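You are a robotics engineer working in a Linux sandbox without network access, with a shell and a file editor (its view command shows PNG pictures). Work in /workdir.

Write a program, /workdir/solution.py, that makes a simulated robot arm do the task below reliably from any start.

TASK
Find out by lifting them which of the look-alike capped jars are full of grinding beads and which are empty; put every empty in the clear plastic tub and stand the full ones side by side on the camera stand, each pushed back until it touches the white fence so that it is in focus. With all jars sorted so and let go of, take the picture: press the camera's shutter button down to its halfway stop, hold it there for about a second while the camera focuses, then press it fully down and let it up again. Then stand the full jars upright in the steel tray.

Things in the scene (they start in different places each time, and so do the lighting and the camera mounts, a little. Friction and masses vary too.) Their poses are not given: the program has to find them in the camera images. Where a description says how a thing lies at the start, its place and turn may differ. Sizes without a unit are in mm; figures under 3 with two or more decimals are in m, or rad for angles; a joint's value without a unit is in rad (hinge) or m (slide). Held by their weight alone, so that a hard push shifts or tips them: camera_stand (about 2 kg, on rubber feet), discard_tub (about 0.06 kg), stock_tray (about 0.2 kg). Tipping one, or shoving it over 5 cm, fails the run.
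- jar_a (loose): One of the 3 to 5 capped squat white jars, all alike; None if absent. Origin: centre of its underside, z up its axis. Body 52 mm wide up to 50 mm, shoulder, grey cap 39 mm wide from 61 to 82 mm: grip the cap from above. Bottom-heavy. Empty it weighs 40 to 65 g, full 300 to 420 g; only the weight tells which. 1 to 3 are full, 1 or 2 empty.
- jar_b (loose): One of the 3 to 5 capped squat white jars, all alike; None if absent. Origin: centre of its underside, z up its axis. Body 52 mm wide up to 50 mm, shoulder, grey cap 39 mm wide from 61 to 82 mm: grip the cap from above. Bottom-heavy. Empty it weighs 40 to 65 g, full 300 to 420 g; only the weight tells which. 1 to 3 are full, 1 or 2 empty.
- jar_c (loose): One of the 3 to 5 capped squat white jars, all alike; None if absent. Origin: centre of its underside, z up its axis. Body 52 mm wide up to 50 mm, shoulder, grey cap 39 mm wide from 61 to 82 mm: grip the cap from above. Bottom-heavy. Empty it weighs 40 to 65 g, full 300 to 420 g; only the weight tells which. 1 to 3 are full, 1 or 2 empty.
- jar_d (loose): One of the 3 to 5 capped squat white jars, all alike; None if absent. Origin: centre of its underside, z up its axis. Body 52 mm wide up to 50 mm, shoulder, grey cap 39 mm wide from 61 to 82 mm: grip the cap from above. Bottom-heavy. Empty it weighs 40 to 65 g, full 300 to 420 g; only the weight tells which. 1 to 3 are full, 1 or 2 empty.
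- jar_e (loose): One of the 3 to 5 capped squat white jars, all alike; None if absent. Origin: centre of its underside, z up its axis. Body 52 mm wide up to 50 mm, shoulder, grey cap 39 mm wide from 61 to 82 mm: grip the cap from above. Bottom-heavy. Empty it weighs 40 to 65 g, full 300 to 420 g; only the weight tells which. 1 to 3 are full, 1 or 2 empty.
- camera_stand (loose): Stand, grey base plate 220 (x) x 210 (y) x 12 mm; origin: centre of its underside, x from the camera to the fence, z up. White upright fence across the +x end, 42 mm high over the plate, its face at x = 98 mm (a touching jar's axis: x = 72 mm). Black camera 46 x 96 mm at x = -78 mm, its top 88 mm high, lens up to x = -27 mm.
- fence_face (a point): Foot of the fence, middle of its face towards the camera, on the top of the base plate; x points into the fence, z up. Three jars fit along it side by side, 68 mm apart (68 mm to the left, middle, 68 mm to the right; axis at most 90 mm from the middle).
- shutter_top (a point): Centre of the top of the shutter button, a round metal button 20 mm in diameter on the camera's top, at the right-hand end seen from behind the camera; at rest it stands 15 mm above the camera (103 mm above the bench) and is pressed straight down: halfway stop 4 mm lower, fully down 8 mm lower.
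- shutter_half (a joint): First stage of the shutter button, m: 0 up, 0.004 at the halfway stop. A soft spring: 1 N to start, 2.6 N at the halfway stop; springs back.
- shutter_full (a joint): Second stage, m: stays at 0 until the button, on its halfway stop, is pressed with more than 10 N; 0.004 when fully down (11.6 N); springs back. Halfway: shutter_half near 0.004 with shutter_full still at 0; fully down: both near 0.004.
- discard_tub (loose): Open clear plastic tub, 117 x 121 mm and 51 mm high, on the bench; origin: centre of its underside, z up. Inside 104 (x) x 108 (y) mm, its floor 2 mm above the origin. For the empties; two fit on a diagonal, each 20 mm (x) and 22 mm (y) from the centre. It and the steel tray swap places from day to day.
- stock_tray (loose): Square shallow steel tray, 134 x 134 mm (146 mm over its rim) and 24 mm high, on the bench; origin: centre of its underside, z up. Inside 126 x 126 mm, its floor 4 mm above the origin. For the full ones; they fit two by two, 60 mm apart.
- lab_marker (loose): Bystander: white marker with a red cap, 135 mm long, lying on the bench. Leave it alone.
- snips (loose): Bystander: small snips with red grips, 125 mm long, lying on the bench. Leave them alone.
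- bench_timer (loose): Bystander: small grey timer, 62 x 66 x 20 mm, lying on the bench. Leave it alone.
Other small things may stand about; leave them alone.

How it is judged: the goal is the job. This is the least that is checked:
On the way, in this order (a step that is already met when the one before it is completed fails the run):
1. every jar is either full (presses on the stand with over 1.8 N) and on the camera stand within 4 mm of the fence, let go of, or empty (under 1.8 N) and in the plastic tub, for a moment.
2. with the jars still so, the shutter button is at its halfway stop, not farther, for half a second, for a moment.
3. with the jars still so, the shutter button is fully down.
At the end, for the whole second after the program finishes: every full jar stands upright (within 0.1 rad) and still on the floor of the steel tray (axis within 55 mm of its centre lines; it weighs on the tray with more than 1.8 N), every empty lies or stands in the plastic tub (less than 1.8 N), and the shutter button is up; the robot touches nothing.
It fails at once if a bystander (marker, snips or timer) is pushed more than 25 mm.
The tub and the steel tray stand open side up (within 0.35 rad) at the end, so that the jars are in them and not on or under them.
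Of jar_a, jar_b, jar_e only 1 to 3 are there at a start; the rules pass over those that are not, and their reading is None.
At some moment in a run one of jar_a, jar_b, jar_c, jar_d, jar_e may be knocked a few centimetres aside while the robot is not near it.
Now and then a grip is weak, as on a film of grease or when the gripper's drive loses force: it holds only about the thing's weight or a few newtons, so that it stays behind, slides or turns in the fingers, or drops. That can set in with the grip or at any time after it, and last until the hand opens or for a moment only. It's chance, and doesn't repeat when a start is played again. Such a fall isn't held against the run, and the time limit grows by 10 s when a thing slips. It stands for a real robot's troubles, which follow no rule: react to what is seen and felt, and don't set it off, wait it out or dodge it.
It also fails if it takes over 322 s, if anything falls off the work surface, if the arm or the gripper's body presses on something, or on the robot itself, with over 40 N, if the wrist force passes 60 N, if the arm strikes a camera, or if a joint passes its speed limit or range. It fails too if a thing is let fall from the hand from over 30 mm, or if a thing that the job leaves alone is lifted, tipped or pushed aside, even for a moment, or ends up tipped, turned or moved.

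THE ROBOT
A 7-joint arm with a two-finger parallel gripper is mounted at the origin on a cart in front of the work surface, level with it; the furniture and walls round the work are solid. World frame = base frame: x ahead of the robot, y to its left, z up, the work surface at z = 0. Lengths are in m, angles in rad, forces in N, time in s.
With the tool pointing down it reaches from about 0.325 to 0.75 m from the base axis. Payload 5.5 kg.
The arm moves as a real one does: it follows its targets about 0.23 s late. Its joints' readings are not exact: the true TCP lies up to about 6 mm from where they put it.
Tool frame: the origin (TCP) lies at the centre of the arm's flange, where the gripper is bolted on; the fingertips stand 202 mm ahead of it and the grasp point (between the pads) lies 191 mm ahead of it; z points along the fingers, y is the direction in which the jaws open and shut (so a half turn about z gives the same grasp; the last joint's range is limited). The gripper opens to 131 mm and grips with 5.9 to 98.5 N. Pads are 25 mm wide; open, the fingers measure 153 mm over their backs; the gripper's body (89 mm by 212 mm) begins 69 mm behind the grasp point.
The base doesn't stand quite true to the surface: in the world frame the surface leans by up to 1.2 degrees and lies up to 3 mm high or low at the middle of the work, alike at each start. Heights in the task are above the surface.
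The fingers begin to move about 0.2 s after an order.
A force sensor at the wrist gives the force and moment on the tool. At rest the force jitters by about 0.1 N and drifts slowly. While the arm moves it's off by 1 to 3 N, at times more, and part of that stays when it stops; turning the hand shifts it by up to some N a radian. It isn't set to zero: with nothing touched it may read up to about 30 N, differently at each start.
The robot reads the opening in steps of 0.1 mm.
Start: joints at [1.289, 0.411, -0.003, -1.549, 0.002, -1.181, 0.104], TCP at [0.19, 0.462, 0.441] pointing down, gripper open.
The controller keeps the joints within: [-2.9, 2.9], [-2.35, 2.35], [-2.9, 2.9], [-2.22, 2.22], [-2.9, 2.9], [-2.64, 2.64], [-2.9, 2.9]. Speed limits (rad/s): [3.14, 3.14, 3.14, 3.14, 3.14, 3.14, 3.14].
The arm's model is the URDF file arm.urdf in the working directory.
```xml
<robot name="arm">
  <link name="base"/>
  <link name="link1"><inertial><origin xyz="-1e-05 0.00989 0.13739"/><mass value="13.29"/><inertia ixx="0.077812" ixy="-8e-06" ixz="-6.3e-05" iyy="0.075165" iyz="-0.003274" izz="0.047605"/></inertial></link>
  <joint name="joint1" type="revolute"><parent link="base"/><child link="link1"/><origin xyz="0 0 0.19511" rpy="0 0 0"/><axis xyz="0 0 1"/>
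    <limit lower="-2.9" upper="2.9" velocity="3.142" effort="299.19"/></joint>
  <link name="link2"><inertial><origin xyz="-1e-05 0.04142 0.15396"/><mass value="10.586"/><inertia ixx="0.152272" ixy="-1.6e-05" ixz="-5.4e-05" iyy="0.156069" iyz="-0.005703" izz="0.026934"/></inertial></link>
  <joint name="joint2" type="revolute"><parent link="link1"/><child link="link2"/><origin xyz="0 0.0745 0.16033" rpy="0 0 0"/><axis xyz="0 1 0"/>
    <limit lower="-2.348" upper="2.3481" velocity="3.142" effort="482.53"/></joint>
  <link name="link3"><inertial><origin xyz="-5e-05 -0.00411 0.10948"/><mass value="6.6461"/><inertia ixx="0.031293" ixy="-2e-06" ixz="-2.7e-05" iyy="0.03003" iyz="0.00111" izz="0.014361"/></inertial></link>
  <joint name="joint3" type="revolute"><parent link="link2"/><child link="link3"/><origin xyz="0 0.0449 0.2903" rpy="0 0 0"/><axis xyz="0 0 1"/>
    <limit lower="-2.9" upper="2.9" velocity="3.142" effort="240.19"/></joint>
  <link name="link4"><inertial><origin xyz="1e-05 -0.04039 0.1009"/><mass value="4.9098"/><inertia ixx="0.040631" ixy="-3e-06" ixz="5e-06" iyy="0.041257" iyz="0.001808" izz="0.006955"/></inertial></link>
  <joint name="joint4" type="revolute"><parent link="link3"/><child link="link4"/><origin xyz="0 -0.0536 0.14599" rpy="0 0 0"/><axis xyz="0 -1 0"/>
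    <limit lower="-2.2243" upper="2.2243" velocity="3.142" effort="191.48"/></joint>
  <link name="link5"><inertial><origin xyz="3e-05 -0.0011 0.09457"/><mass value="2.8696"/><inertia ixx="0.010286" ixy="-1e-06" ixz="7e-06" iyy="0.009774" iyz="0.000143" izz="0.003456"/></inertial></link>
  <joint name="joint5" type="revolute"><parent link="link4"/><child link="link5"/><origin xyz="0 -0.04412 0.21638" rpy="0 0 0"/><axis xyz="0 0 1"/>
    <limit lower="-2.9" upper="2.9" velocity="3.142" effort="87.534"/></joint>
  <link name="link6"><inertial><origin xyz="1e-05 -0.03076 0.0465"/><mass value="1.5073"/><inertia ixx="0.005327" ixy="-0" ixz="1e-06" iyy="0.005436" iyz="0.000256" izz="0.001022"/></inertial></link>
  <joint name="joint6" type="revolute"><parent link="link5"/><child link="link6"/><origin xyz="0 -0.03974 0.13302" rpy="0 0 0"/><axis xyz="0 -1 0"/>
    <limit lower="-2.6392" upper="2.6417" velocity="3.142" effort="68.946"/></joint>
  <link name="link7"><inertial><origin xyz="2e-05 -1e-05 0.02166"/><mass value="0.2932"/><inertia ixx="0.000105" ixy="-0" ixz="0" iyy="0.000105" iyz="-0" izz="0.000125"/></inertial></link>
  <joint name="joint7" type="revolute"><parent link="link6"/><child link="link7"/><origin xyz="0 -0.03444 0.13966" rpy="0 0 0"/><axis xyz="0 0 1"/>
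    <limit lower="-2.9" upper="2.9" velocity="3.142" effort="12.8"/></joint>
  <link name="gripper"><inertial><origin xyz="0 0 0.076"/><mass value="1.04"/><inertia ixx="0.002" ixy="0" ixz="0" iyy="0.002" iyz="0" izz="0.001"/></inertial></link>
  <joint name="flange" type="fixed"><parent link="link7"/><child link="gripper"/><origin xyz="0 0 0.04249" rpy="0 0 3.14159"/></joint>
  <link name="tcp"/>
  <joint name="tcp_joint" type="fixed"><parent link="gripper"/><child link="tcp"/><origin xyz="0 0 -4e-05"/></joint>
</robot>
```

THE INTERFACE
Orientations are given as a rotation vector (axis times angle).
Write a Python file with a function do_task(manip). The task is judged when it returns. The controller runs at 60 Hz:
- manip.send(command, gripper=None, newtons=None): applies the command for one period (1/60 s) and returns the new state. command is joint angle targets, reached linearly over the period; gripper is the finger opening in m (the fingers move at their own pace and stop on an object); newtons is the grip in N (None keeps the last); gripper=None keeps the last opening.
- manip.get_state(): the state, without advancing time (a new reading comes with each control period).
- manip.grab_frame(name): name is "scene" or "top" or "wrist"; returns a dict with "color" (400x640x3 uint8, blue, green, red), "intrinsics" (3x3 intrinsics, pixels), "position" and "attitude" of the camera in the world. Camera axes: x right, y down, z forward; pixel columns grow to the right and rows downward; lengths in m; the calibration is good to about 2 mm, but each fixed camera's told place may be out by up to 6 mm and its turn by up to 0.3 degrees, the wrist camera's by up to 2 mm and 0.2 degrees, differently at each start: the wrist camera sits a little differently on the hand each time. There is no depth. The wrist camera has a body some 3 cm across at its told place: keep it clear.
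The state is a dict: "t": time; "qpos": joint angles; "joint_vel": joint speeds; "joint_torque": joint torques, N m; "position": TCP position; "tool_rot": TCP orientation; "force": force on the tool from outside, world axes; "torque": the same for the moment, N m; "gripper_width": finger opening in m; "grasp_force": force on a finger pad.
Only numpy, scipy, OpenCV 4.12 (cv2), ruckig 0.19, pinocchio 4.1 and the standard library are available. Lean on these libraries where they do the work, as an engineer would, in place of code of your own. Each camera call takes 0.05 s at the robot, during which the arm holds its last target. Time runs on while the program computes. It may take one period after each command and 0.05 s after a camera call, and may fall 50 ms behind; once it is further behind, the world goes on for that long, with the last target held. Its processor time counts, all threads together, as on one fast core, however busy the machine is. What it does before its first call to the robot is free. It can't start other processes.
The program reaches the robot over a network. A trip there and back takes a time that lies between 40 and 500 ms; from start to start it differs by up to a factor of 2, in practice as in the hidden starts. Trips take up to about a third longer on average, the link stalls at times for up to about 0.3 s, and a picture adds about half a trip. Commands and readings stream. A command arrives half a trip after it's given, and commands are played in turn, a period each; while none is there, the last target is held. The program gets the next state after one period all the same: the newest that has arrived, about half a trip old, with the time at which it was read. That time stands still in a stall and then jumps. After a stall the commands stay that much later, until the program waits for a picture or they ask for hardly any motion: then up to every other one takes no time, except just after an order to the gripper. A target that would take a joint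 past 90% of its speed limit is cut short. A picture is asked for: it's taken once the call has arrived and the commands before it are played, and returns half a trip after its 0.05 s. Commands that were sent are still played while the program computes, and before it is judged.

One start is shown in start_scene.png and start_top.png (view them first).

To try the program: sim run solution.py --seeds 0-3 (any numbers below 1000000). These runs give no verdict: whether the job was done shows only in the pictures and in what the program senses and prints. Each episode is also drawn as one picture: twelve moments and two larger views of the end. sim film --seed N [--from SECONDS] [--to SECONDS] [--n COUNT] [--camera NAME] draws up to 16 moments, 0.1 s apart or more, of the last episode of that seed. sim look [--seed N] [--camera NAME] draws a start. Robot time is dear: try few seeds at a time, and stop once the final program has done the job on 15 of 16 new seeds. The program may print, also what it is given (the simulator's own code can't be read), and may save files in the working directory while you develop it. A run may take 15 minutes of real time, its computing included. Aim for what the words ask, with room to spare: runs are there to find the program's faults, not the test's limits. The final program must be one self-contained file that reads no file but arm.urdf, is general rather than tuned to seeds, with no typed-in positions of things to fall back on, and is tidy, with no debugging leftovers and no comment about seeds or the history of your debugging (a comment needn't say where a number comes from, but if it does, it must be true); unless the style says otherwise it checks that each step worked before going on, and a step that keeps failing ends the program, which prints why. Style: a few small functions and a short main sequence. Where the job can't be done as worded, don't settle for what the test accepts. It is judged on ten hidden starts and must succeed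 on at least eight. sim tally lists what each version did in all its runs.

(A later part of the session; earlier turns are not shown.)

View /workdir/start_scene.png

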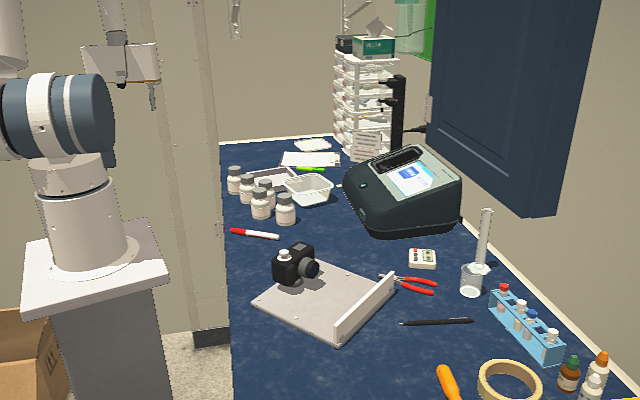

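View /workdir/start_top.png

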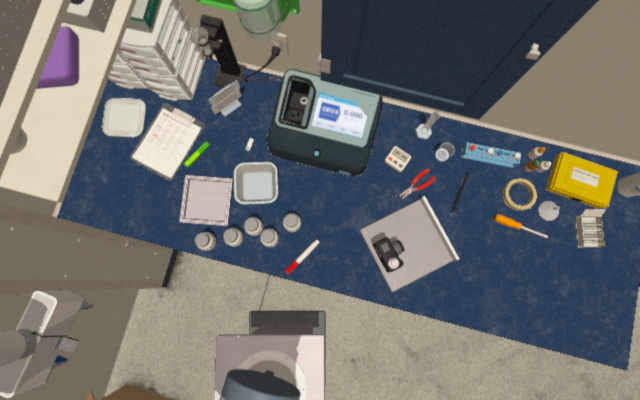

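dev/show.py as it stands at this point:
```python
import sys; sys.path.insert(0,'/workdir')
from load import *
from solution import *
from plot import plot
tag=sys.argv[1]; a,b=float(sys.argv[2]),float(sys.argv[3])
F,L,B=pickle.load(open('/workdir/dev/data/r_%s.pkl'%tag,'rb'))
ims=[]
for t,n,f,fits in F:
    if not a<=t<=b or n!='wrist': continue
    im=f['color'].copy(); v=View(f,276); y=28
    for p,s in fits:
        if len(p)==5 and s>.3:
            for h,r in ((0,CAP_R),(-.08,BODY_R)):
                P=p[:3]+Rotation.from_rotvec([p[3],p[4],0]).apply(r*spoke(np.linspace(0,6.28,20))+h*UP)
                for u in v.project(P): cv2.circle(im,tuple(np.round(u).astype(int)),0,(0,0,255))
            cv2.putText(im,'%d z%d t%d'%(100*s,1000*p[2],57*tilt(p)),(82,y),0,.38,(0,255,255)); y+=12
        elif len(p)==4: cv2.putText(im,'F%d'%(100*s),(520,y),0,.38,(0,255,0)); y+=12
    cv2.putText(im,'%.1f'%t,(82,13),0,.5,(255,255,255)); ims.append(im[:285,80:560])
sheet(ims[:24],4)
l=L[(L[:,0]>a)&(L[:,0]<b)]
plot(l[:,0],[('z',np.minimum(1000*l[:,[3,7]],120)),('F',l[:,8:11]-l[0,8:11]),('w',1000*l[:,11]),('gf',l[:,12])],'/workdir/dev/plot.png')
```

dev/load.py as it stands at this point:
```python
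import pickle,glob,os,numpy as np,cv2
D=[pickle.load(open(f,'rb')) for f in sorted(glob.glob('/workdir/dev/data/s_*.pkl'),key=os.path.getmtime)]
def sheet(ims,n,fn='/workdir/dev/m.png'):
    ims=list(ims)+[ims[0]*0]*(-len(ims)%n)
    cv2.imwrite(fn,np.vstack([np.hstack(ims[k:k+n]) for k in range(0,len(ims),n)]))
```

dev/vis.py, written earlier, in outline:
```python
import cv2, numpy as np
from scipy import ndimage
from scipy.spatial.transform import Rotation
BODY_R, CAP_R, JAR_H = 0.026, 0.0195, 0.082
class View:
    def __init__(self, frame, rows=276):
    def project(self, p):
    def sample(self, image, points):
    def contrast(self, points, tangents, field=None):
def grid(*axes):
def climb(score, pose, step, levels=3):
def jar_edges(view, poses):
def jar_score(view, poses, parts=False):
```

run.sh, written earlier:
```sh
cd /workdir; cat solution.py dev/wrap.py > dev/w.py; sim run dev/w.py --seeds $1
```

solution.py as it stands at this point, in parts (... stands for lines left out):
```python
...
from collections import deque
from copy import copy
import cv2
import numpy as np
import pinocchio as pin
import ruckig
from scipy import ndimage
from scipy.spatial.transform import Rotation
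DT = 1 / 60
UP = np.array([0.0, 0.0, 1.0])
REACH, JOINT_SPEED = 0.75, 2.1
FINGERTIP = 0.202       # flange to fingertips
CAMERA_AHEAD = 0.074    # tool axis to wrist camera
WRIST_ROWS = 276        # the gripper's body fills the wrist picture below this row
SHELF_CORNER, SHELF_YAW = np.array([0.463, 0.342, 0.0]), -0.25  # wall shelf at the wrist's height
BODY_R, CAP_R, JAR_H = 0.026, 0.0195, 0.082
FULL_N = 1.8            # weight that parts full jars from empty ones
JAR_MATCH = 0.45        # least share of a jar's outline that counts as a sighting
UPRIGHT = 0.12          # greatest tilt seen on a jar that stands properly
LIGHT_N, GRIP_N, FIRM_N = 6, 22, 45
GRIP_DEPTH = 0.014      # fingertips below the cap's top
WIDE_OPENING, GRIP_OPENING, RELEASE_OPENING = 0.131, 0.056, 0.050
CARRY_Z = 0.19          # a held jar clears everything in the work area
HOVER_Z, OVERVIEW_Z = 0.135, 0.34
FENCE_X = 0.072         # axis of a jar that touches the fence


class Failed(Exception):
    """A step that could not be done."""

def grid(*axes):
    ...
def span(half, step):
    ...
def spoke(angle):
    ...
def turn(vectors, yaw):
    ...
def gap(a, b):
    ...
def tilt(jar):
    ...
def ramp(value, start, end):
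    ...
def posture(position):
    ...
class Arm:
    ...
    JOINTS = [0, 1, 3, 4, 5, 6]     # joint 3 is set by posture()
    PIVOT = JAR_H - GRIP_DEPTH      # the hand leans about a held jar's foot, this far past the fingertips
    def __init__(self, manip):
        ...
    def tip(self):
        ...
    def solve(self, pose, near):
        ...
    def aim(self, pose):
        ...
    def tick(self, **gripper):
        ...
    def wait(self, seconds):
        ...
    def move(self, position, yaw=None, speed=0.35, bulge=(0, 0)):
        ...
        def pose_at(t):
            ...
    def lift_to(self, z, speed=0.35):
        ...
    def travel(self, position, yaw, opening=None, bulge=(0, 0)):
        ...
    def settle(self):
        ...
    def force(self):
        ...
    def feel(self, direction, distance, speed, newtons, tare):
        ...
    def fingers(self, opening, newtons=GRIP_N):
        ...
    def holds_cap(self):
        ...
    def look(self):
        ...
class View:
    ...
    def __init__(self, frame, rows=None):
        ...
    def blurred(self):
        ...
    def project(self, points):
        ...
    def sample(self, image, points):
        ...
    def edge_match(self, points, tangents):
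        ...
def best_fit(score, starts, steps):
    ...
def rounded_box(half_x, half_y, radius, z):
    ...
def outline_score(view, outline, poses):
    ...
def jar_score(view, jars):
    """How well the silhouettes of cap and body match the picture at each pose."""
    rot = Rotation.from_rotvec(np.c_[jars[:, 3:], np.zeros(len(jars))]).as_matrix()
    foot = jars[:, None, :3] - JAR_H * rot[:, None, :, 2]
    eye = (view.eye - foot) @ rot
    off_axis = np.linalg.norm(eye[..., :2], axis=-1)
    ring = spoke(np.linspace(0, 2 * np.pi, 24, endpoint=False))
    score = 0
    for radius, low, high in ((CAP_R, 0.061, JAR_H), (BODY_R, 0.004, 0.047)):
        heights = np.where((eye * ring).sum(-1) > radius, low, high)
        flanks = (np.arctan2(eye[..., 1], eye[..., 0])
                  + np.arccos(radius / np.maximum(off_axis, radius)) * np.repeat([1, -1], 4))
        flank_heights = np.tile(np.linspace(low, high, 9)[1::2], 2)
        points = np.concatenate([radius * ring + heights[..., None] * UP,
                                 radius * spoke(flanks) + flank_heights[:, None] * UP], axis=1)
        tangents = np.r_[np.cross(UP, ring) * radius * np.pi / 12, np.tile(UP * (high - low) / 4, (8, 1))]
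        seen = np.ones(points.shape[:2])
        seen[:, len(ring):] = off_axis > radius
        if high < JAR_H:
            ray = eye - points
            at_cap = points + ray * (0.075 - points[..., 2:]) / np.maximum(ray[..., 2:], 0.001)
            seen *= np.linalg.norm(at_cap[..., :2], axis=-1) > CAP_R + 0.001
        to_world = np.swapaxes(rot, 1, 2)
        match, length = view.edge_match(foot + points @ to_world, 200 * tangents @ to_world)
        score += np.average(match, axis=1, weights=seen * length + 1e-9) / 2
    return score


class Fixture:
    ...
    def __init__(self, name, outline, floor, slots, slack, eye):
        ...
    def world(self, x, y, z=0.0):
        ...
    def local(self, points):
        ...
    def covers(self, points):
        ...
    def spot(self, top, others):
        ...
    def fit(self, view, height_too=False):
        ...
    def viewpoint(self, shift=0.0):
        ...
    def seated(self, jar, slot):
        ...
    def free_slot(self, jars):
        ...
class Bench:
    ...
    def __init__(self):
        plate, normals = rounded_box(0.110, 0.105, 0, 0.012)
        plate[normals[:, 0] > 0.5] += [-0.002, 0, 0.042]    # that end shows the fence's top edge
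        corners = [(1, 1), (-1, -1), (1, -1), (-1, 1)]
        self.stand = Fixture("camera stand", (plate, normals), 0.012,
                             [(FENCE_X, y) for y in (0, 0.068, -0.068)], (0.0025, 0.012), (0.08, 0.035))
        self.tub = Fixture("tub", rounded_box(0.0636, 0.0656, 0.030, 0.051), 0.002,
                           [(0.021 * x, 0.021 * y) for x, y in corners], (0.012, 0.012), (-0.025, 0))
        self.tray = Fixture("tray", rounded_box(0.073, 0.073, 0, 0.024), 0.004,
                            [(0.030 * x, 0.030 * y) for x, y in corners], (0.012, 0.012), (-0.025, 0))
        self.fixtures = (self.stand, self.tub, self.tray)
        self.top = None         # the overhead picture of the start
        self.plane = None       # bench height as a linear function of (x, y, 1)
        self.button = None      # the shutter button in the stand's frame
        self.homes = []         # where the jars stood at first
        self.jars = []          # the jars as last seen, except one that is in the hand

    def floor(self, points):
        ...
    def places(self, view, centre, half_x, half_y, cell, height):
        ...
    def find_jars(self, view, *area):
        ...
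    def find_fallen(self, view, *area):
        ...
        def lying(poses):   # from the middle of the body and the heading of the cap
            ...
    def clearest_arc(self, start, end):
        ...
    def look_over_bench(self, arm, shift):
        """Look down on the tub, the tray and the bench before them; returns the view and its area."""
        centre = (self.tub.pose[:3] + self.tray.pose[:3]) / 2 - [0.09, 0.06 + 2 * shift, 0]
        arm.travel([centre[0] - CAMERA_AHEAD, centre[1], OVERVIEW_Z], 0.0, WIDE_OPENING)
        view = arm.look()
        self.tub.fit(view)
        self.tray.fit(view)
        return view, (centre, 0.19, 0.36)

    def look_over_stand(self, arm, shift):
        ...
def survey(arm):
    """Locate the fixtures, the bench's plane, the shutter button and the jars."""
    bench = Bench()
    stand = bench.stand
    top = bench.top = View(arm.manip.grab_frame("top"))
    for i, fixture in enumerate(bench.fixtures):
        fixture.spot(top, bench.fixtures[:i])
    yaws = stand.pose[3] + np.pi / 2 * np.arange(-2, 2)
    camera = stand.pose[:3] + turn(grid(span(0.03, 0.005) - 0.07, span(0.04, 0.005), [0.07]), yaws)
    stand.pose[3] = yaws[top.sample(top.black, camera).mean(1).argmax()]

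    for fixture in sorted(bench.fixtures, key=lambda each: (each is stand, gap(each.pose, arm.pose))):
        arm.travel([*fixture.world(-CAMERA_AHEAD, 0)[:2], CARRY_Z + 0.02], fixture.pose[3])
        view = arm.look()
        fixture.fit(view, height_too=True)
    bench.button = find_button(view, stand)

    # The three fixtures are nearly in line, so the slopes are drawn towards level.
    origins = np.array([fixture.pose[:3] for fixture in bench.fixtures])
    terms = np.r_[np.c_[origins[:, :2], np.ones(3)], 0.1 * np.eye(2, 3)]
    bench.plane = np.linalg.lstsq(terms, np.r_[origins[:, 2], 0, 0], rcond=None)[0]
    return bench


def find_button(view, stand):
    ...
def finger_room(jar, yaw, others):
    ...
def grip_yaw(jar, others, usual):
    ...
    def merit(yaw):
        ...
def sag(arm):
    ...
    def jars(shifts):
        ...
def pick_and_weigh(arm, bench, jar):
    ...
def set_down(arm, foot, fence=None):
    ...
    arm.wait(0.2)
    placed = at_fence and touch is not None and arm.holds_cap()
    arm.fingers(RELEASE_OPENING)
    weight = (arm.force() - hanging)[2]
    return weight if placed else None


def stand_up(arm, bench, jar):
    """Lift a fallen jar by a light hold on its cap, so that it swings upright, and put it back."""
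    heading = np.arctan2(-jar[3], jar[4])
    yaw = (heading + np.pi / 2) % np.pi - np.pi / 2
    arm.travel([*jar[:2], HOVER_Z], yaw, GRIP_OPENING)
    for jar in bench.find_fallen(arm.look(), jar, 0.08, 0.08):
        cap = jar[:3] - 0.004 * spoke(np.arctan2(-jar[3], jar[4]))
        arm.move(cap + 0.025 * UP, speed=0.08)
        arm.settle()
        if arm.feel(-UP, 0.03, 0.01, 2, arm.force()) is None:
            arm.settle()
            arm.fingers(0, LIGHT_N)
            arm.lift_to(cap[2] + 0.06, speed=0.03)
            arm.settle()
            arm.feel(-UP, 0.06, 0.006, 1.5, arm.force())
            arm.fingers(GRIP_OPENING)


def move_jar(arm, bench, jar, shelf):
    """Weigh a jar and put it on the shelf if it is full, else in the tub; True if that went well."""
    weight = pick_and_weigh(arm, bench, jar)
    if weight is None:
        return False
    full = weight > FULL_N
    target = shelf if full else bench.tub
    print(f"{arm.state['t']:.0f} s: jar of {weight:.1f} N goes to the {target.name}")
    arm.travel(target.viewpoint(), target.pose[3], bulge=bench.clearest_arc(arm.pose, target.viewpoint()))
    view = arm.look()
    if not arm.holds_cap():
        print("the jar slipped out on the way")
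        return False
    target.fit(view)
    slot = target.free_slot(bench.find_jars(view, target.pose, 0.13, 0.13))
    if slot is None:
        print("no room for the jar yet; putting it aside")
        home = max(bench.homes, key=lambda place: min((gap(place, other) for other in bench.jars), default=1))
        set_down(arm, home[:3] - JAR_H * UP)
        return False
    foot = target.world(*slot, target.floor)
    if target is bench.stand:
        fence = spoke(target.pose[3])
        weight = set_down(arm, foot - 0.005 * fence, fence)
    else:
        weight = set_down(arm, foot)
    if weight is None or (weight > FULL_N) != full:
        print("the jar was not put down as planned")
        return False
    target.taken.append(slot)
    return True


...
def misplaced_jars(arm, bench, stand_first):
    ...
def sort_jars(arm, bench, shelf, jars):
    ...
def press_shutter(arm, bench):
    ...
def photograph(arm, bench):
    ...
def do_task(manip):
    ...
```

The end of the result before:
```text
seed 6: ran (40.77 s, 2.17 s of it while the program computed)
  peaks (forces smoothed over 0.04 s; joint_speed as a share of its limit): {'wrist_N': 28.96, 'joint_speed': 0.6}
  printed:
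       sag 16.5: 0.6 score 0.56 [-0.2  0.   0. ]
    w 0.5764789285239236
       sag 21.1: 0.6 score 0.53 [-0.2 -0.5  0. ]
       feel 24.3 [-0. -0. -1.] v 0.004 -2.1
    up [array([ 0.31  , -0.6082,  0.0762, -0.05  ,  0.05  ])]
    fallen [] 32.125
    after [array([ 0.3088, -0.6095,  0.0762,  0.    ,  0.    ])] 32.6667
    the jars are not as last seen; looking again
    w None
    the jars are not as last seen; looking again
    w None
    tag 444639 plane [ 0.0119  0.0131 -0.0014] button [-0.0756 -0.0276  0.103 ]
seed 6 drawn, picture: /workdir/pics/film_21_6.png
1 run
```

```bash
cd /workdir; sed -i 's/rounded_box(0.110, 0.105, 0, 0.012)/rounded_box(0.1095, 0.1045, 0, 0.012)/; s/+= \[-0.002, 0, 0.042\]/+= [-0.002, 0, 0.042]/; s/rounded_box(0.073, 0.073, 0, 0.024)/rounded_box(0.0734, 0.0734, 0, 0.024)/; s/0.1 \* np.eye(2, 3)/0.15 * np.eye(2, 3)/' solution.py
cat > dev/x1.py <<'E'

_po=posture; LEAN=[0.]
def posture(p):
    s,l=_po(p); return s,l*Rotation.from_rotvec([0,-LEAN[0],0])
def lay(arm,spot):
    arm.travel(spot+(.068+.03)*UP,0)
    for u in np.linspace(0,1,240): LEAN[0]=1.15*(3*u*u-2*u**3); arm.aim(arm.pose)
    arm.wait(.4); arm.feel(-UP,.03,.005,1.5,arm.force()); arm.fingers(.1); arm.wait(.5); arm.lift_to(.25)
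    for u in np.linspace(1,0,240): LEAN[0]=1.15*(3*u*u-2*u**3); arm.aim(arm.pose)
def do_task(manip):
    arm=Arm(manip); bench=survey(arm)
    kinds=set()
    for k in range(2):
        arm.travel([.4,-.3,.25],0); bench.homes=[]; jar=misplaced_jars(arm,bench,False)[0]
        w=pick_and_weigh(arm,bench,jar); print('w',w)
        if w is None: continue
        spot=np.array([.36,-.52-.13*k,0.]); spot[2]=bench.floor(spot)
        lay(arm,spot)
        arm.travel([*spot[:2]-[.05,0],.25],0,WIDE_OPENING); v=arm.look()
        print('up',bench.find_jars(v,spot,.15,.15)); f=bench.find_fallen(v,spot,.1,.08); print('fallen',f,arm.state['t'])
        for j in f: stand_up(arm,bench,j)
        arm.travel([*spot[:2]-[.05,0],.25],0,WIDE_OPENING); print('after',bench.find_jars(arm.look(),spot,.15,.15),arm.state['t'])
E
cat solution.py dev/x1.py dev/wrap.py > dev/w.py; sim run dev/w.py --seeds 6; python3 dev/show.py 444639 20 200
```

View /workdir/dev/m.png

```text
seed 6: ran (69.1 s, 2.7 s of it while the program computed)
  peaks (forces smoothed over 0.04 s; joint_speed as a share of its limit): {'wrist_N': 9.05, 'joint_speed': 0.6}
  printed:
    Traceback (most recent call last):
      File "/workdir/dev/w.py", line 807, in do_task
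        try: _task(spy)
             ~~~~~^^^^^
      File "/workdir/dev/w.py", line 773, in do_task
        lay(arm,spot)
        ~~~^^^^^^^^^^
      File "/workdir/dev/w.py", line 764, in lay
        for u in np.linspace(1,0,240): LEAN[0]=1.15*(3*u*u-2*u**3); arm.aim(arm.pose)
                                                                    ~~~~~~~^^^^^^^^^^
      File "/workdir/dev/w.py", line 124, in aim
        self.q, self.pose = self.solve(pose, self.q), pose
                            ~~~~~~~~~~^^^^^^^^^^^^^^
      File "/workdir/dev/w.py", line 117, in solve
        raise Failed(f"the hand cannot reach {np.round(pose, 3)}")
    program.Failed: the hand cannot reach [ 0.36 -0.65  0.25  0.  ]
       sag 18.1: 1.1 score 0.53 [ 0.5 -0.2  0. ]
    w 0.728735555427806
       feel 28.1 [-0. -0. -1.] v 0.005 6.3
    up []
    fallen [] 35.55
    after [] 36.0333
       sag 46.7: 0.6 score 0.55 [-0.2  0.2  0. ]
    w 3.421049063327961
       feel 61.8 [-0. -0. -1.] v 0.005 None
    Traceback (most recent call last):
      File "/workdir/dev/w.py", line 807, in do_task
        try: _task(spy)
             ~~~~~^^^^^
      File "/workdir/dev/w.py", line 773, in do_task
        lay(arm,spot)
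        ~~~^^^^^^^^^^
      File "/workdir/dev/w.py", line 764, in lay
        for u in np.linspace(1,0,240): LEAN[0]=1.15*(3*u*u-2*u**3); arm.aim(arm.pose)
                                                                    ~~~~~~~^^^^^^^^^^
      File "/workdir/dev/w.py", line 124, in aim
        self.q, self.pose = self.solve(pose, self.q), pose
                            ~~~~~~~~~~^^^^^^^^^^^^^^
      File "/workdir/dev/w.py", line 117, in solve
        raise Failed(f"the hand cannot reach {np.round(pose, 3)}")
    program.Failed: the hand cannot reach [ 0.36 -0.65  0.25  0.  ]
    
    tag 444639 plane [0.0029 0.0113 0.003 ] button [-0.0758 -0.0283  0.103 ]
seed 6 drawn, picture: /workdir/pics/film_22_6.png
1 run
```

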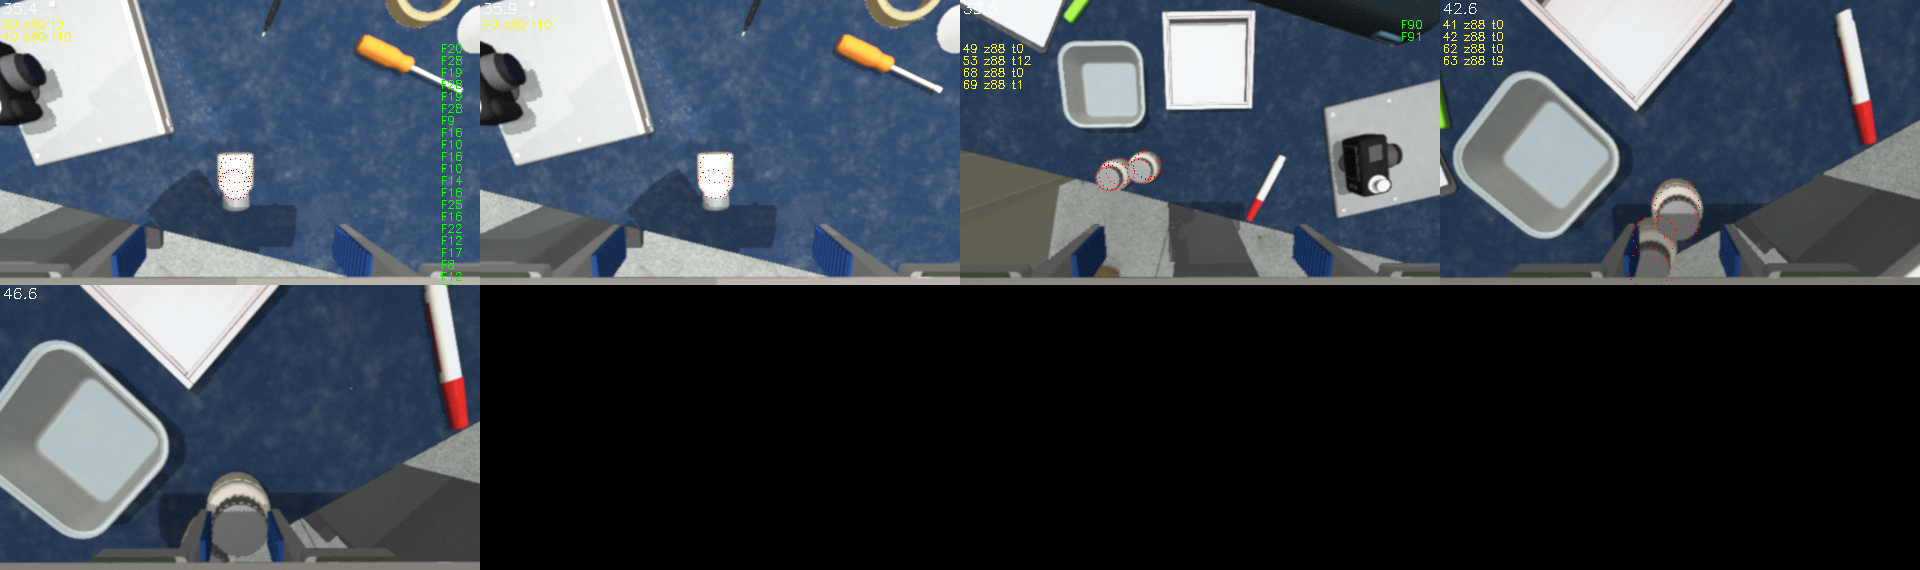

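```bash
cd /workdir/dev; cat > t10.py <<'E'
import sys; sys.path.insert(0,'/workdir')
from load import *
import solution as S
from solution import *
from vis import draw
F,L,B=pickle.load(open('data/r_444639.pkl','rb')); b=Bench(); b.plane=B['plane']
for fx,p in zip(b.fixtures,B['poses']): fx.pose=p
t,n,f,fits=[x for x in F if x[0]>35][0]
pickle.dump((f,B),open('lying.pkl','wb'))
print(sorted([(round(s,2),np.round(p,3)) for p,s in fits if len(p)==4],key=lambda x:-x[0])[:6])
v=View(f,276); pts=[]
em=v.edge_match
S.JAR_MATCH=0; j=b.find_fallen(v,np.array([.36,-.52]),.1,.08)[0]; print(j)
def em2(p,t): r=em(p,t); pts.append((p[0],r[0][0],r[1][0])); return r
v.edge_match=em2; print(jar_score(v,j[None]))
im=cv2.resize(f['color'],None,fx=8,fy=8,interpolation=cv2.INTER_CUBIC)
for p,m,l in pts:
    for a,b_,c in zip(p,m,l): cv2.circle(im,tuple(((v.project(a)+.5)*8).astype(int)),int(1+c*4),(0,int(127+127*b_),int(127-127*b_)),-1)
cv2.imwrite('m.png',im[1100:1800,2200:2900])
E
python3 t10.py
```

View /workdir/dev/m.png

```text
[(np.float64(0.3), array([ 0.336, -0.52 ,  0.024,  3.16 ])), (np.float64(0.3), array([ 0.336, -0.52 ,  0.024,  3.162])), (np.float64(0.29), array([ 0.332, -0.52 ,  0.024, -0.035])), (np.float64(0.28), array([ 0.322, -0.52 ,  0.024,  0.112])), (np.float64(0.28), array([ 0.322, -0.52 ,  0.024,  0.109])), (np.float64(0.27), array([ 0.321, -0.521,  0.024,  6.217]))]
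[ 0.27925944 -0.52128738  0.02414688  0.02858788 -1.57053616]
[0.30107909]
```

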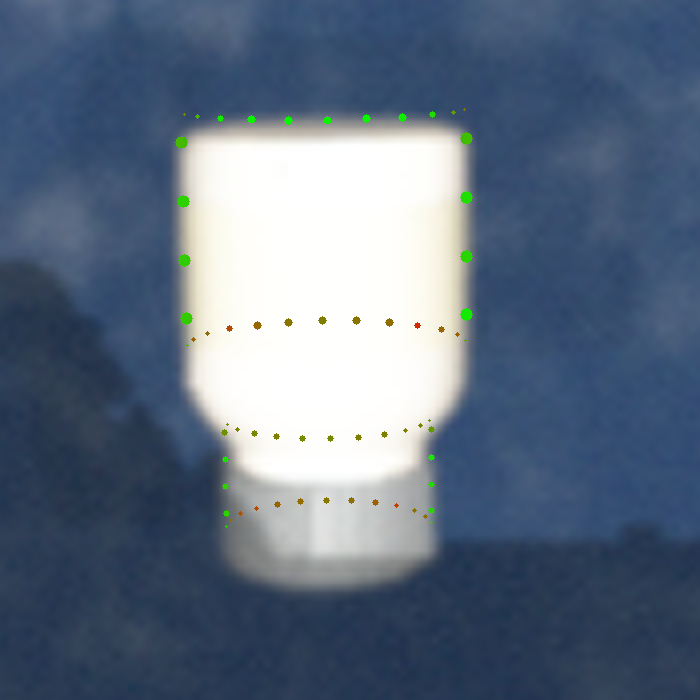

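```bash
cd /workdir; python3 - <<'E'
s=open('solution.py').read()
def rep(a,b,n=1):
    global s
    assert s.count(a)>=1,a
    s=s.replace(a,b)
def between(a,b,new):
    global s
    i=s.index(a); j=s.index(b,i); s=s[:i]+new+s[j:]
between("    score = 0\n    for radius","        to_world =",'''    score = 0
    for radius, low, high in ((CAP_R, 0.061, JAR_H), (BODY_R, 0.003, 0.047)):
        # The outline of a cylinder: the near half of its foot, one half of its top, and two flanks.
        near = (eye * ring).sum(-1) > radius
        halves = np.where(near | (eye[..., 2] > high), radius, -radius)[..., None] * ring
        flanks = (np.arctan2(eye[..., 1], eye[..., 0])
                  + np.arccos(radius / np.maximum(off_axis, radius)) * np.repeat([1, -1], 4))
        flank_heights = np.tile(np.linspace(low, high, 9)[1::2], 2)
        points = np.concatenate([halves + np.where(near, low, high)[..., None] * UP,
                                 radius * spoke(flanks) + flank_heights[:, None] * UP], axis=1)
        tangents = np.r_[np.cross(UP, ring) * radius * np.pi / 12, np.tile(UP * (high - low) / 4, (8, 1))]
        seen = np.c_[np.ones_like(near), np.tile(off_axis > radius, 8)]
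        if radius == BODY_R:    # the shoulder is no edge from the side, and the cap hides part of the body
            seen[:, :len(ring)] = near | (eye[..., 2] > off_axis / 2)
            ray = eye - points
            at_cap = points + ray * (0.075 - points[..., 2:]) / np.maximum(ray[..., 2:], 0.001)
            seen &= np.linalg.norm(at_cap[..., :2], axis=-1) > CAP_R + 0.001
''')
open('solution.py','w').write(s)
s=open('dev/x1.py').read()
s=s.replace("-.52-.13*k,0.]","-.52,0.]").replace("        arm.travel([*spot[:2]-[.05,0],.25],0,WIDE_OPENING); print('after'","        arm.travel([*spot[:2]-[.05,0],.25],0,WIDE_OPENING); print('after'")
s=s.replace("jar=misplaced_jars(arm,bench,False)[0]","jar=misplaced_jars(arm,bench,False)[-1+k]")
s+='''        if k==0:
            arm.travel([*spot[:2]-[.05,0],.25],0,WIDE_OPENING); bench.jars=js=bench.find_jars(arm.look(),spot,.15,.15)
            if not js: return
            move_jar(arm,bench,js[0],bench.tray)
'''
open('dev/x1.py','w').write(s)
E
(cd dev; python3 t10.py | tail -1); cat solution.py dev/x1.py dev/wrap.py > dev/w.py; sim run dev/w.py --seeds 6; python3 dev/show.py 444639 20 200
```

View /workdir/dev/m.png

```text
[0.56251428]
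seed 6: ran (129.56 s, 3.53 s of it while the program computed)
  peaks (forces smoothed over 0.04 s; joint_speed as a share of its limit): {'wrist_N': 19.95, 'joint_speed': 0.6}
  printed:
       sag 17.7: 1.1 score 0.50 [-0.5  0.   0. ]
    w 3.392909215343306
       feel 32.5 [-0. -0. -1.] v 0.005 None
    up []
    fallen [array([ 0.2878, -0.5204,  0.0249,  0.0028, -1.5708])] 40.1833
       feel 47.8 [-0. -0. -1.] v 0.01 None
       feel 54.4 [-0. -0. -1.] v 0.006 12.7
    after [array([ 0.293 , -0.522 ,  0.0807,  0.    ,  0.    ])] 57.3
       sag 63.4: 0.0 score 0.58 [0. 0. 0.]
    63 s: jar of 3.1 N goes to the tray
       sag 69.6: 3.4 score 0.48 [-1.5  0.2  0. ]
       feel 73.7 [-0. -0. -1.] v 0.004 10.3
       sag 86.1: 0.6 score 0.50 [-0.2  0.   0. ]
    w 0.4012016632166118
       feel 96.0 [-0. -0. -1.] v 0.005 6.1
    up []
    fallen [array([ 0.2715, -0.5223,  0.0249,  0.0488, -1.57  ])] 103.6667
       feel 111.1 [-0. -0. -1.] v 0.01 None
       feel 125.0 [-0. -0. -1.] v 0.006 None
    after [] 128.15
    tag 444639 plane [0.0025 0.0105 0.0035] button [-0.0758 -0.0281  0.103 ]
    WEAK 48.7-54.6 force 6.0 z 0.020
    WEAK 111.9-125.3 force 6.0 z 0.020
seed 6 drawn, picture: /workdir/pics/film_23_6.png
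1 run
```

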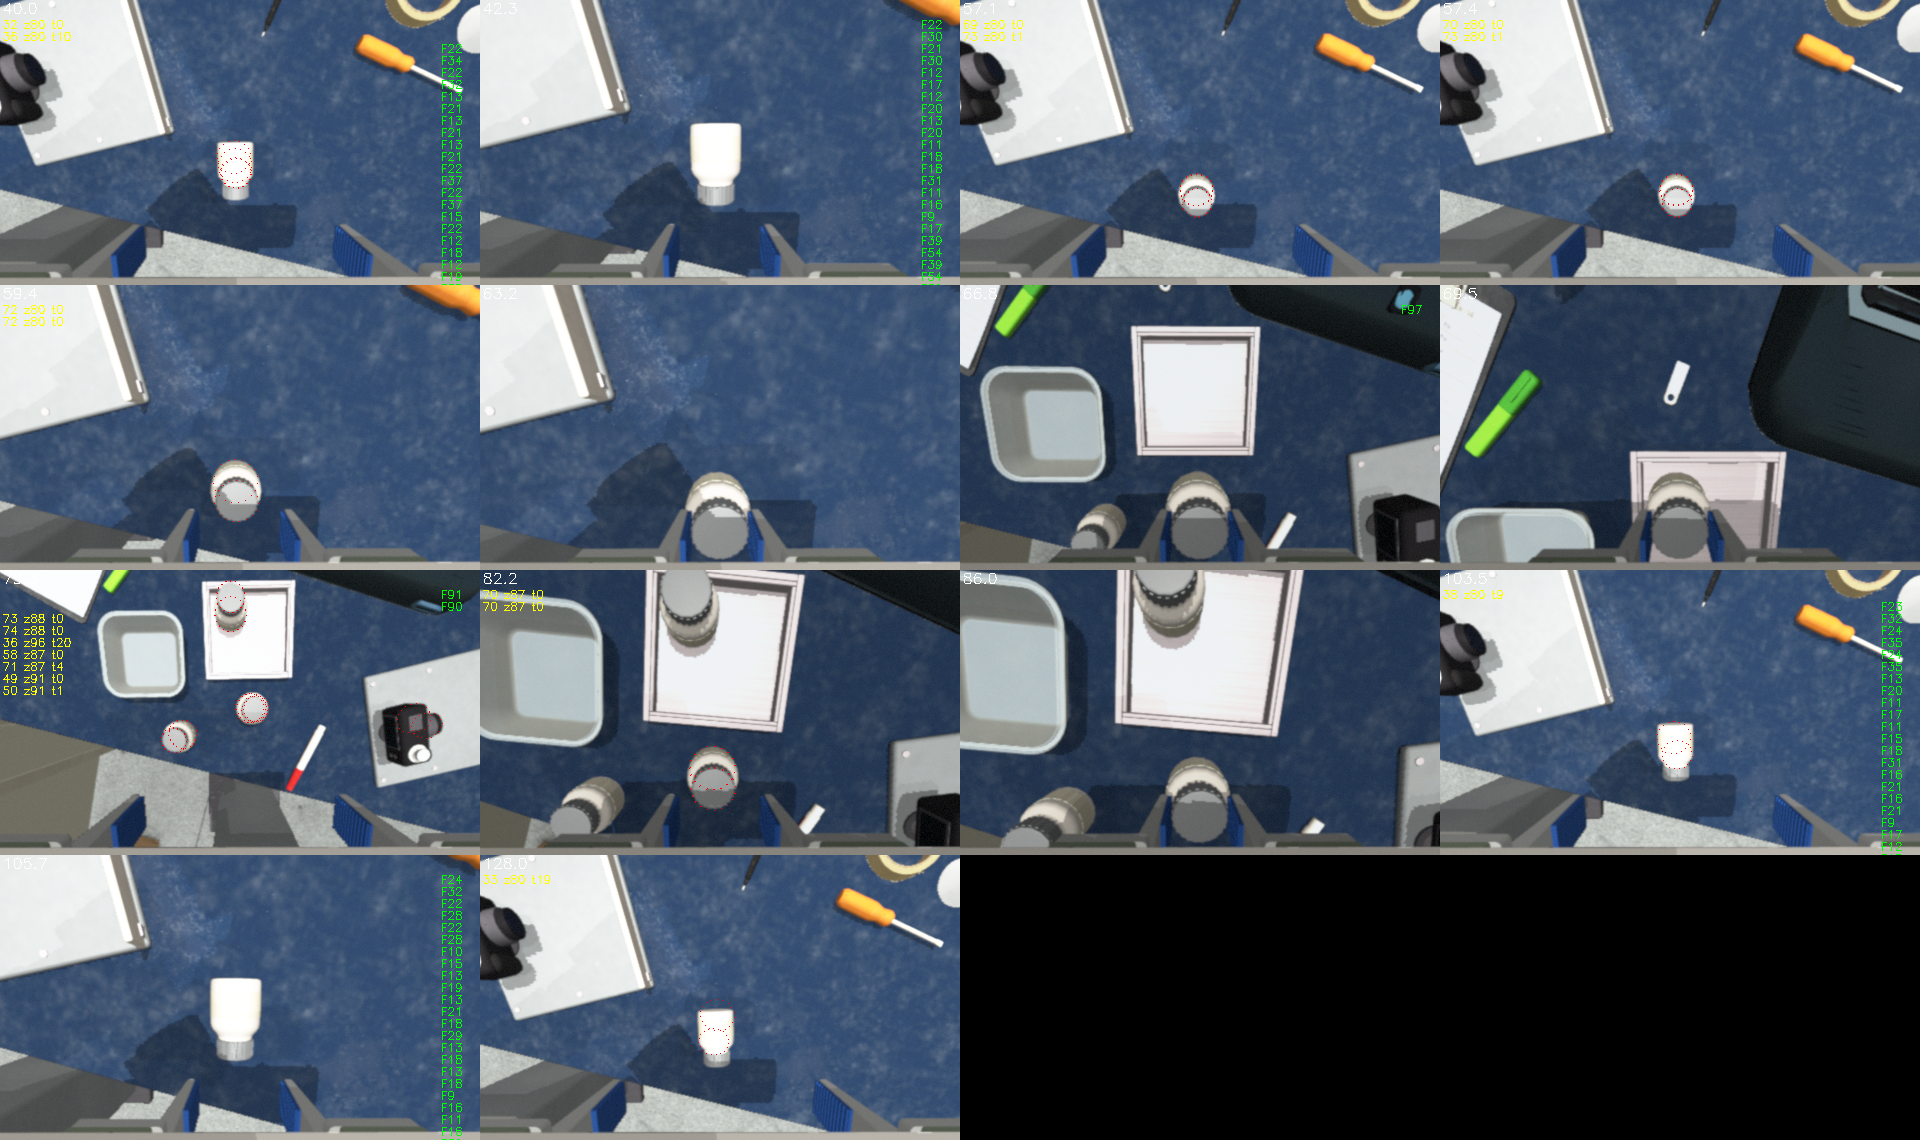

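```bash
cd /workdir; python3 - <<'E'
s=open('solution.py').read()
def rep(a,b,n=1):
    global s
    assert s.count(a)>=1,a
    s=s.replace(a,b)
def between(a,b,new):
    global s
    i=s.index(a); j=s.index(b,i); s=s[:i]+new+s[j:]
rep('''        centre = (self.tub.pose[:3] + self.tray.pose[:3]) / 2 - [0.09, 0.06 + 2 * shift, 0]
        arm.travel([centre[0] - CAMERA_AHEAD, centre[1], OVERVIEW_Z], 0.0, WIDE_OPENING)
''','''        xs, ys = np.array([self.tub.pose[:2], self.tray.pose[:2]]).T
        centre = np.array([xs.max() - 0.08, ys.mean() - 0.06 - 2 * shift])
        arm.travel([centre[0] - CAMERA_AHEAD, centre[1], OVERVIEW_Z], 0.0, WIDE_OPENING)
''')
rep("(centre, 0.19, 0.36)","(centre - [0.02, 0], 0.2, 0.36)")
rep("0.135, 0.34","0.135, 0.35")
between("def stand_up","def move_jar",'''def stand_up(arm, bench, jar):
    """Lift a fallen jar by a light hold on its cap, so that it swings upright, and put it back."""
    yaw = (np.arctan2(-jar[3], jar[4]) + np.pi / 2) % np.pi - np.pi / 2
    arm.travel([*jar[:2], HOVER_Z], yaw, GRIP_OPENING)
    seen = bench.find_fallen(arm.look(), jar, 0.08, 0.08)
    if not seen:
        return
    cap = seen[0][:3] - 0.004 * spoke(np.arctan2(-seen[0][3], seen[0][4]))
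    arm.move([*cap[:2], HOVER_Z])
    arm.lift_to(cap[2] + 0.045, speed=0.08)
    arm.settle()
    if arm.feel(-UP, 0.05, 0.01, 2, arm.force()) is not None:
        raise Failed("the fingers cannot get at a fallen jar")
    arm.settle()
    arm.fingers(0, LIGHT_N)
    arm.lift_to(cap[2] + 0.06, speed=0.03)
    arm.settle()
    swung = arm.feel(-UP, 0.06, 0.006, 1.5, arm.force()) is not None or not arm.holds_cap()
    arm.fingers(GRIP_OPENING)
    if not swung:
        raise Failed("a fallen jar is too light to swing upright")


''')
open('solution.py','w').write(s)
E
bash dev/run.sh 12-15
```

```text
seed 12: ran (192.33 s, 7.65 s of it while the program computed)
  peaks (forces smoothed over 0.04 s; joint_speed as a share of its limit): {'wrist_N': 19.55, 'joint_speed': 0.6}
  printed:
       sag 16.2: 3.4 score 0.52 [-1.5 -0.2  0. ]
    16 s: jar of 1.1 N goes to the tub
       sag 21.5: 4.0 score 0.53 [-1.8 -0.2  0. ]
       feel 24.3 [-0. -0. -1.] v 0.004 5.5
       sag 32.5: 1.1 score 0.53 [-0.5  0.   0. ]
    33 s: jar of 3.5 N goes to the camera stand
       sag 38.3: 4.0 score 0.44 [-1.8  0.   0. ]
       feel 42.6 [ 0.3 -1.   0. ] v 0.003 7.7
       feel 44.6 [-0. -0. -1.] v 0.004 4.8
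    the jars are not as last seen; looking again
       sag 60.7: 1.1 score 0.57 [-0.5 -0.8  0. ]
    61 s: jar of 3.5 N goes to the camera stand
       sag 67.1: 3.4 score 0.44 [-1.5 -0.8  0. ]
       feel 71.2 [ 0.3 -1.   0. ] v 0.003 7.1
       feel 73.2 [-0. -0. -1.] v 0.004 4.4
       feel 87.0 [-0. -0. -1.] v 0.003 9.9
       feel 90.9 [-0. -0. -1.] v 0.0005 1.4
       feel 94.5 [-0. -0. -1.] v 0.002 4.1
    95 s: shutter held with 6.5 N, fully pressed: True
       sag 108.5: 0.6 score 0.50 [-0.2  0.2  0. ]
    109 s: jar of 3.7 N goes to the tray
       sag 115.3: 0.6 score 0.52 [-0.2  0.2  0. ]
       feel 118.3 [-0. -0. -1.] v 0.004 6.2
       sag 127.6: 9.2 score 0.47 [-4.  0.  0.]
    the grip did not hold; trying afresh
       feel 130.9 [-0. -0. -1.] v 0.006 None
       sag 139.6: 9.2 score 0.47 [-4.  0.  0.]
    the grip did not hold; trying afresh
       feel 142.9 [-0. -0. -1.] v 0.006 None
       sag 151.4: 9.2 score 0.45 [-4.  0.  0.]
    the grip did not hold; trying afresh
       feel 154.8 [-0. -0. -1.] v 0.006 None
       sag 163.6: 9.8 score 0.47 [-4.2  0.   0. ]
    the grip did not hold; trying afresh
       feel 166.9 [-0. -0. -1.] v 0.006 None
       sag 175.6: 5.8 score 0.39 [-2.5  0.   0. ]
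    176 s: jar of 3.7 N goes to the tray
       sag 181.6: 5.2 score 0.45 [-2.3  0.   0. ]
       feel 184.1 [-0. -0. -1.] v 0.004 4.3
    191 s: done; 2 full in the tray, 1 empty in the tub
    tag 0a12b8 plane [0.0032 0.0097 0.0032] button [-0.0758 -0.0273  0.103 ]
seed 13: ran (195.02 s, 7.33 s of it while the program computed)
  peaks (forces smoothed over 0.04 s; joint_speed as a share of its limit): {'wrist_N': 20.93, 'joint_speed': 0.61}
  printed:
       sag 16.2: 1.1 score 0.51 [-0.5  0.5  0. ]
    16 s: jar of 4.2 N goes to the camera stand
       sag 21.8: 3.4 score 0.51 [-1.5  0.5  0. ]
       feel 26.2 [ 0.3 -1.   0. ] v 0.003 7.9
       feel 28.3 [-0. -0. -1.] v 0.004 5.0
       sag 37.2: 1.1 score 0.56 [-0.5  0.   0. ]
    37 s: jar of 0.6 N goes to the tub
       sag 42.1: 4.6 score 0.52 [-2.  1.  0.]
       feel 45.8 [-0. -0. -1.] v 0.004 8.8
       sag 53.9: 1.1 score 0.53 [-0.5  0.   0. ]
    54 s: jar of 3.2 N goes to the camera stand
       sag 59.3: 2.9 score 0.48 [-1.2  0.5  0. ]
       feel 63.3 [ 0.3 -1.   0. ] v 0.003 6.9
       feel 65.4 [-0. -0. -1.] v 0.004 4.6
       sag 74.5: 1.1 score 0.54 [-0.5  0.5  0. ]
    75 s: jar of 4.2 N goes to the camera stand
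       sag 80.1: 2.9 score 0.51 [-1.2  0.5  0. ]
       feel 84.6 [ 0.3 -1.   0. ] v 0.003 8.5
       feel 86.4 [-0. -0. -1.] v 0.004 4.5
       sag 96.1: 1.1 score 0.50 [-0.5  0.2  0. ]
    96 s: jar of 0.5 N goes to the tub
       sag 100.8: 4.6 score 0.52 [-2.   0.8  0. ]
       feel 104.5 [-0. -0. -1.] v 0.004 8.8
       feel 117.5 [-0. -0. -1.] v 0.003 9.2
       feel 121.2 [-0. -0. -1.] v 0.0005 1.4
       feel 124.9 [-0. -0. -1.] v 0.002 4.1
    125 s: shutter held with 6.5 N, fully pressed: True
       sag 138.5: 0.6 score 0.50 [0.2 1.  0. ]
    139 s: jar of 3.9 N goes to the tray
       sag 145.1: 0.6 score 0.49 [-0.2  1.2  0. ]
       feel 148.0 [-0. -0. -1.] v 0.004 5.3
       sag 158.1: 1.1 score 0.52 [-0.5  1.   0. ]
    158 s: jar of 4.1 N goes to the tray
       sag 164.5: 1.1 score 0.51 [-0.5  1.   0. ]
       feel 167.7 [-0. -0. -1.] v 0.004 6.8
       sag 176.8: 0.6 score 0.55 [-0.2  0.8  0. ]
    177 s: jar of 3.3 N goes to the tray
       sag 183.1: 1.7 score 0.48 [-0.8  1.   0. ]
       feel 186.3 [-0. -0. -1.] v 0.004 5.7
    193 s: done; 3 full in the tray, 2 empty in the tub
    tag 510489 plane [0.002  0.0087 0.0023] button [-0.0759 -0.0278  0.103 ]
seed 14: ran (159.05 s, 7.69 s of it while the program computed)
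  peaks (forces smoothed over 0.04 s; joint_speed as a share of its limit): {'wrist_N': 20.11, 'joint_speed': 0.61}
  printed:
       sag 16.9: 1.1 score 0.57 [-0.5  0.   0. ]
    17 s: jar of 3.8 N goes to the camera stand
       sag 22.5: 2.9 score 0.50 [-1.2 -0.2  0. ]
       feel 26.7 [ 0.4 -0.9  0. ] v 0.003 7.4
       feel 28.5 [-0. -0. -1.] v 0.004 4.3
       sag 37.9: 1.1 score 0.56 [-0.5  0.   0. ]
    38 s: jar of 0.6 N goes to the tub
       sag 43.3: 4.0 score 0.47 [-1.8  0.5  0. ]
       feel 46.7 [-0. -0. -1.] v 0.004 7.0
    the jars are not as last seen; looking again
       sag 61.1: 1.1 score 0.51 [-0.5  0.   0. ]
    61 s: jar of 0.5 N goes to the tub
       sag 66.1: 2.9 score 0.52 [-1.2  0.   0. ]
       feel 69.5 [-0. -0. -1.] v 0.004 6.8
       sag 77.5: 1.1 score 0.52 [-0.5  0.   0. ]
    78 s: jar of 4.3 N goes to the camera stand
       sag 83.7: 2.9 score 0.51 [-1.2  0.2  0. ]
       feel 87.8 [ 0.4 -0.9  0. ] v 0.003 6.9
       feel 89.5 [-0. -0. -1.] v 0.004 3.6
       feel 102.4 [-0. -0. -1.] v 0.003 7.9
       feel 106.0 [-0. -0. -1.] v 0.0005 1.2
       feel 109.7 [-0. -0. -1.] v 0.002 4.1
    110 s: shutter held with 6.6 N, fully pressed: True
       sag 123.7: 0.0 score 0.48 [0.  0.2 0. ]
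    124 s: jar of 4.3 N goes to the tray
       sag 129.6: 0.0 score 0.48 [0. 0. 0.]
       feel 132.6 [-0. -0. -1.] v 0.004 6.0
       sag 141.5: 0.6 score 0.52 [-0.2  0.2  0. ]
    141 s: jar of 3.7 N goes to the tray
       sag 147.1: 0.6 score 0.47 [-0.2  0.5  0. ]
       feel 150.4 [-0. -0. -1.] v 0.004 6.8
    157 s: done; 2 full in the tray, 2 empty in the tub
    tag 9f8b47 plane [0.0017 0.011  0.0017] button [-0.0765 -0.0278  0.103 ]
seed 15: stopped at 322.01 s: out of time (322.01 s, 13.12 s of it while the program computed)
  peaks (forces smoothed over 0.04 s; joint_speed as a share of its limit): {'wrist_N': 20.65, 'joint_speed': 0.62}
  printed:
       sag 17.2: 1.1 score 0.56 [-0.5 -1.5  0. ]
    17 s: jar of 0.6 N goes to the tub
       sag 23.2: 4.0 score 0.50 [-1.8 -1.2  0. ]
       feel 26.6 [-0. -0. -1.] v 0.004 7.5
       sag 36.2: 1.1 score 0.57 [-0.5 -1.5  0. ]
    36 s: jar of 0.6 N goes to the tub
       sag 41.8: 2.9 score 0.51 [-1.2 -1.5  0. ]
       feel 45.2 [-0. -0. -1.] v 0.004 7.1
       sag 53.7: 1.1 score 0.60 [-0.5 -1.5  0. ]
    54 s: jar of 3.1 N goes to the camera stand
       sag 59.5: 1.7 score 0.55 [-0.8 -1.8  0. ]
       feel 63.7 [ 0.3 -1.   0. ] v 0.003 7.2
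       feel 65.0 [-0. -0. -1.] v 0.004 2.7
       sag 74.6: 1.1 score 0.60 [-0.5 -1.5  0. ]
    75 s: jar of 3.7 N goes to the camera stand
       sag 80.4: 2.3 score 0.52 [-1.  -1.8  0. ]
       feel 84.3 [ 0.3 -1.   0. ] v 0.003 6.7
       feel 85.7 [-0. -0. -1.] v 0.004 3.1
       sag 95.5: 1.1 score 0.54 [-0.5 -1.8  0. ]
    95 s: jar of 3.4 N goes to the camera stand
       sag 101.8: 2.9 score 0.50 [-1.2 -1.8  0. ]
       feel 106.2 [ 0.3 -1.   0. ] v 0.003 8.3
       feel 107.6 [-0. -0. -1.] v 0.004 3.2
       sag 122.0: 0.6 score 0.54 [-0.2 -1.5  0. ]
    122 s: jar of 0.6 N goes to the tub
       sag 127.3: 0.6 score 0.54 [-0.2 -1.5  0. ]
       feel 130.3 [-0. -0. -1.] v 0.004 5.9
       sag 141.7: 2.3 score 0.56 [-1.  -1.5  0. ]
    142 s: jar of 0.8 N goes to the tub
       sag 147.1: 1.7 score 0.55 [-0.8 -1.5  0. ]
       feel 150.2 [-0. -0. -1.] v 0.004 5.9
       sag 158.5: 9.8 score 0.42 [-4.2 -1.8  0. ]
    the grip did not hold; trying afresh
       feel 161.8 [-0. -0. -1.] v 0.006 None
       sag 172.8: 1.1 score 0.55 [-0.5 -1.5  0. ]
    173 s: jar of 0.4 N goes to the tub
       sag 178.1: 0.6 score 0.53 [-0.2 -1.2  0. ]
       feel 181.2 [-0. -0. -1.] v 0.004 5.9
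       sag 189.1: 1.1 score 0.50 [-0.5 -1.5  0. ]
    189 s: jar of 0.8 N goes to the tub
       sag 194.5: 2.3 score 0.51 [-1.  -1.2  0. ]
       feel 197.6 [-0. -0. -1.] v 0.004 5.8
       feel 211.6 [-0. -0. -1.] v 0.003 7.8
       feel 215.4 [-0. -0. -1.] v 0.0005 1.4
       feel 219.1 [-0. -0. -1.] v 0.002 4.1
    219 s: shutter held with 6.5 N, fully pressed: True
       sag 230.6: 1.1 score 0.55 [-0.5 -1.5  0. ]
    231 s: jar of 0.7 N goes to the tub
       sag 236.1: 0.6 score 0.53 [-0.2 -1.2  0. ]
       feel 239.2 [-0. -0. -1.] v 0.004 5.9
       sag 250.3: 1.1 score 0.54 [-0.5 -1.5  0. ]
    250 s: jar of 0.6 N goes to the tub
       sag 255.6: 0.6 score 0.53 [-0.2 -1.2  0. ]
       feel 258.7 [-0. -0. -1.] v 0.004 5.9
       feel 272.3 [-0. -0. -1.] v 0.003 8.5
       feel 274.8 [-0. -0. -1.] v 0.0005 0.8
       feel 278.5 [-0. -0. -1.] v 0.002 4.1
    279 s: shutter held with 6.9 N, fully pressed: True
       sag 290.1: 1.7 score 0.55 [-0.8 -1.5  0. ]
    290 s: jar of 0.7 N goes to the tub
       sag 295.9: 1.1 score 0.53 [-0.5 -1.2  0. ]
       feel 299.0 [-0. -0. -1.] v 0.004 5.9
       sag 310.3: 0.6 score 0.54 [-0.2 -1.5  0. ]
    310 s: jar of 0.6 N goes to the tub
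       sag 315.8: 0.0 score 0.54 [ 0.  -1.2  0. ]
       feel 318.8 [-0. -0. -1.] v 0.004 5.9
    tag fb0868 plane [0.0015 0.0113 0.0023] button [-0.0761 -0.0282  0.103 ]
seed 12 drawn, picture: /workdir/pics/film_27_12.png
seed 13 drawn, picture: /workdir/pics/film_27_13.png
seed 14 drawn, picture: /workdir/pics/film_27_14.png
seed 15 drawn, picture: /workdir/pics/film_27_15.png
4 run
```

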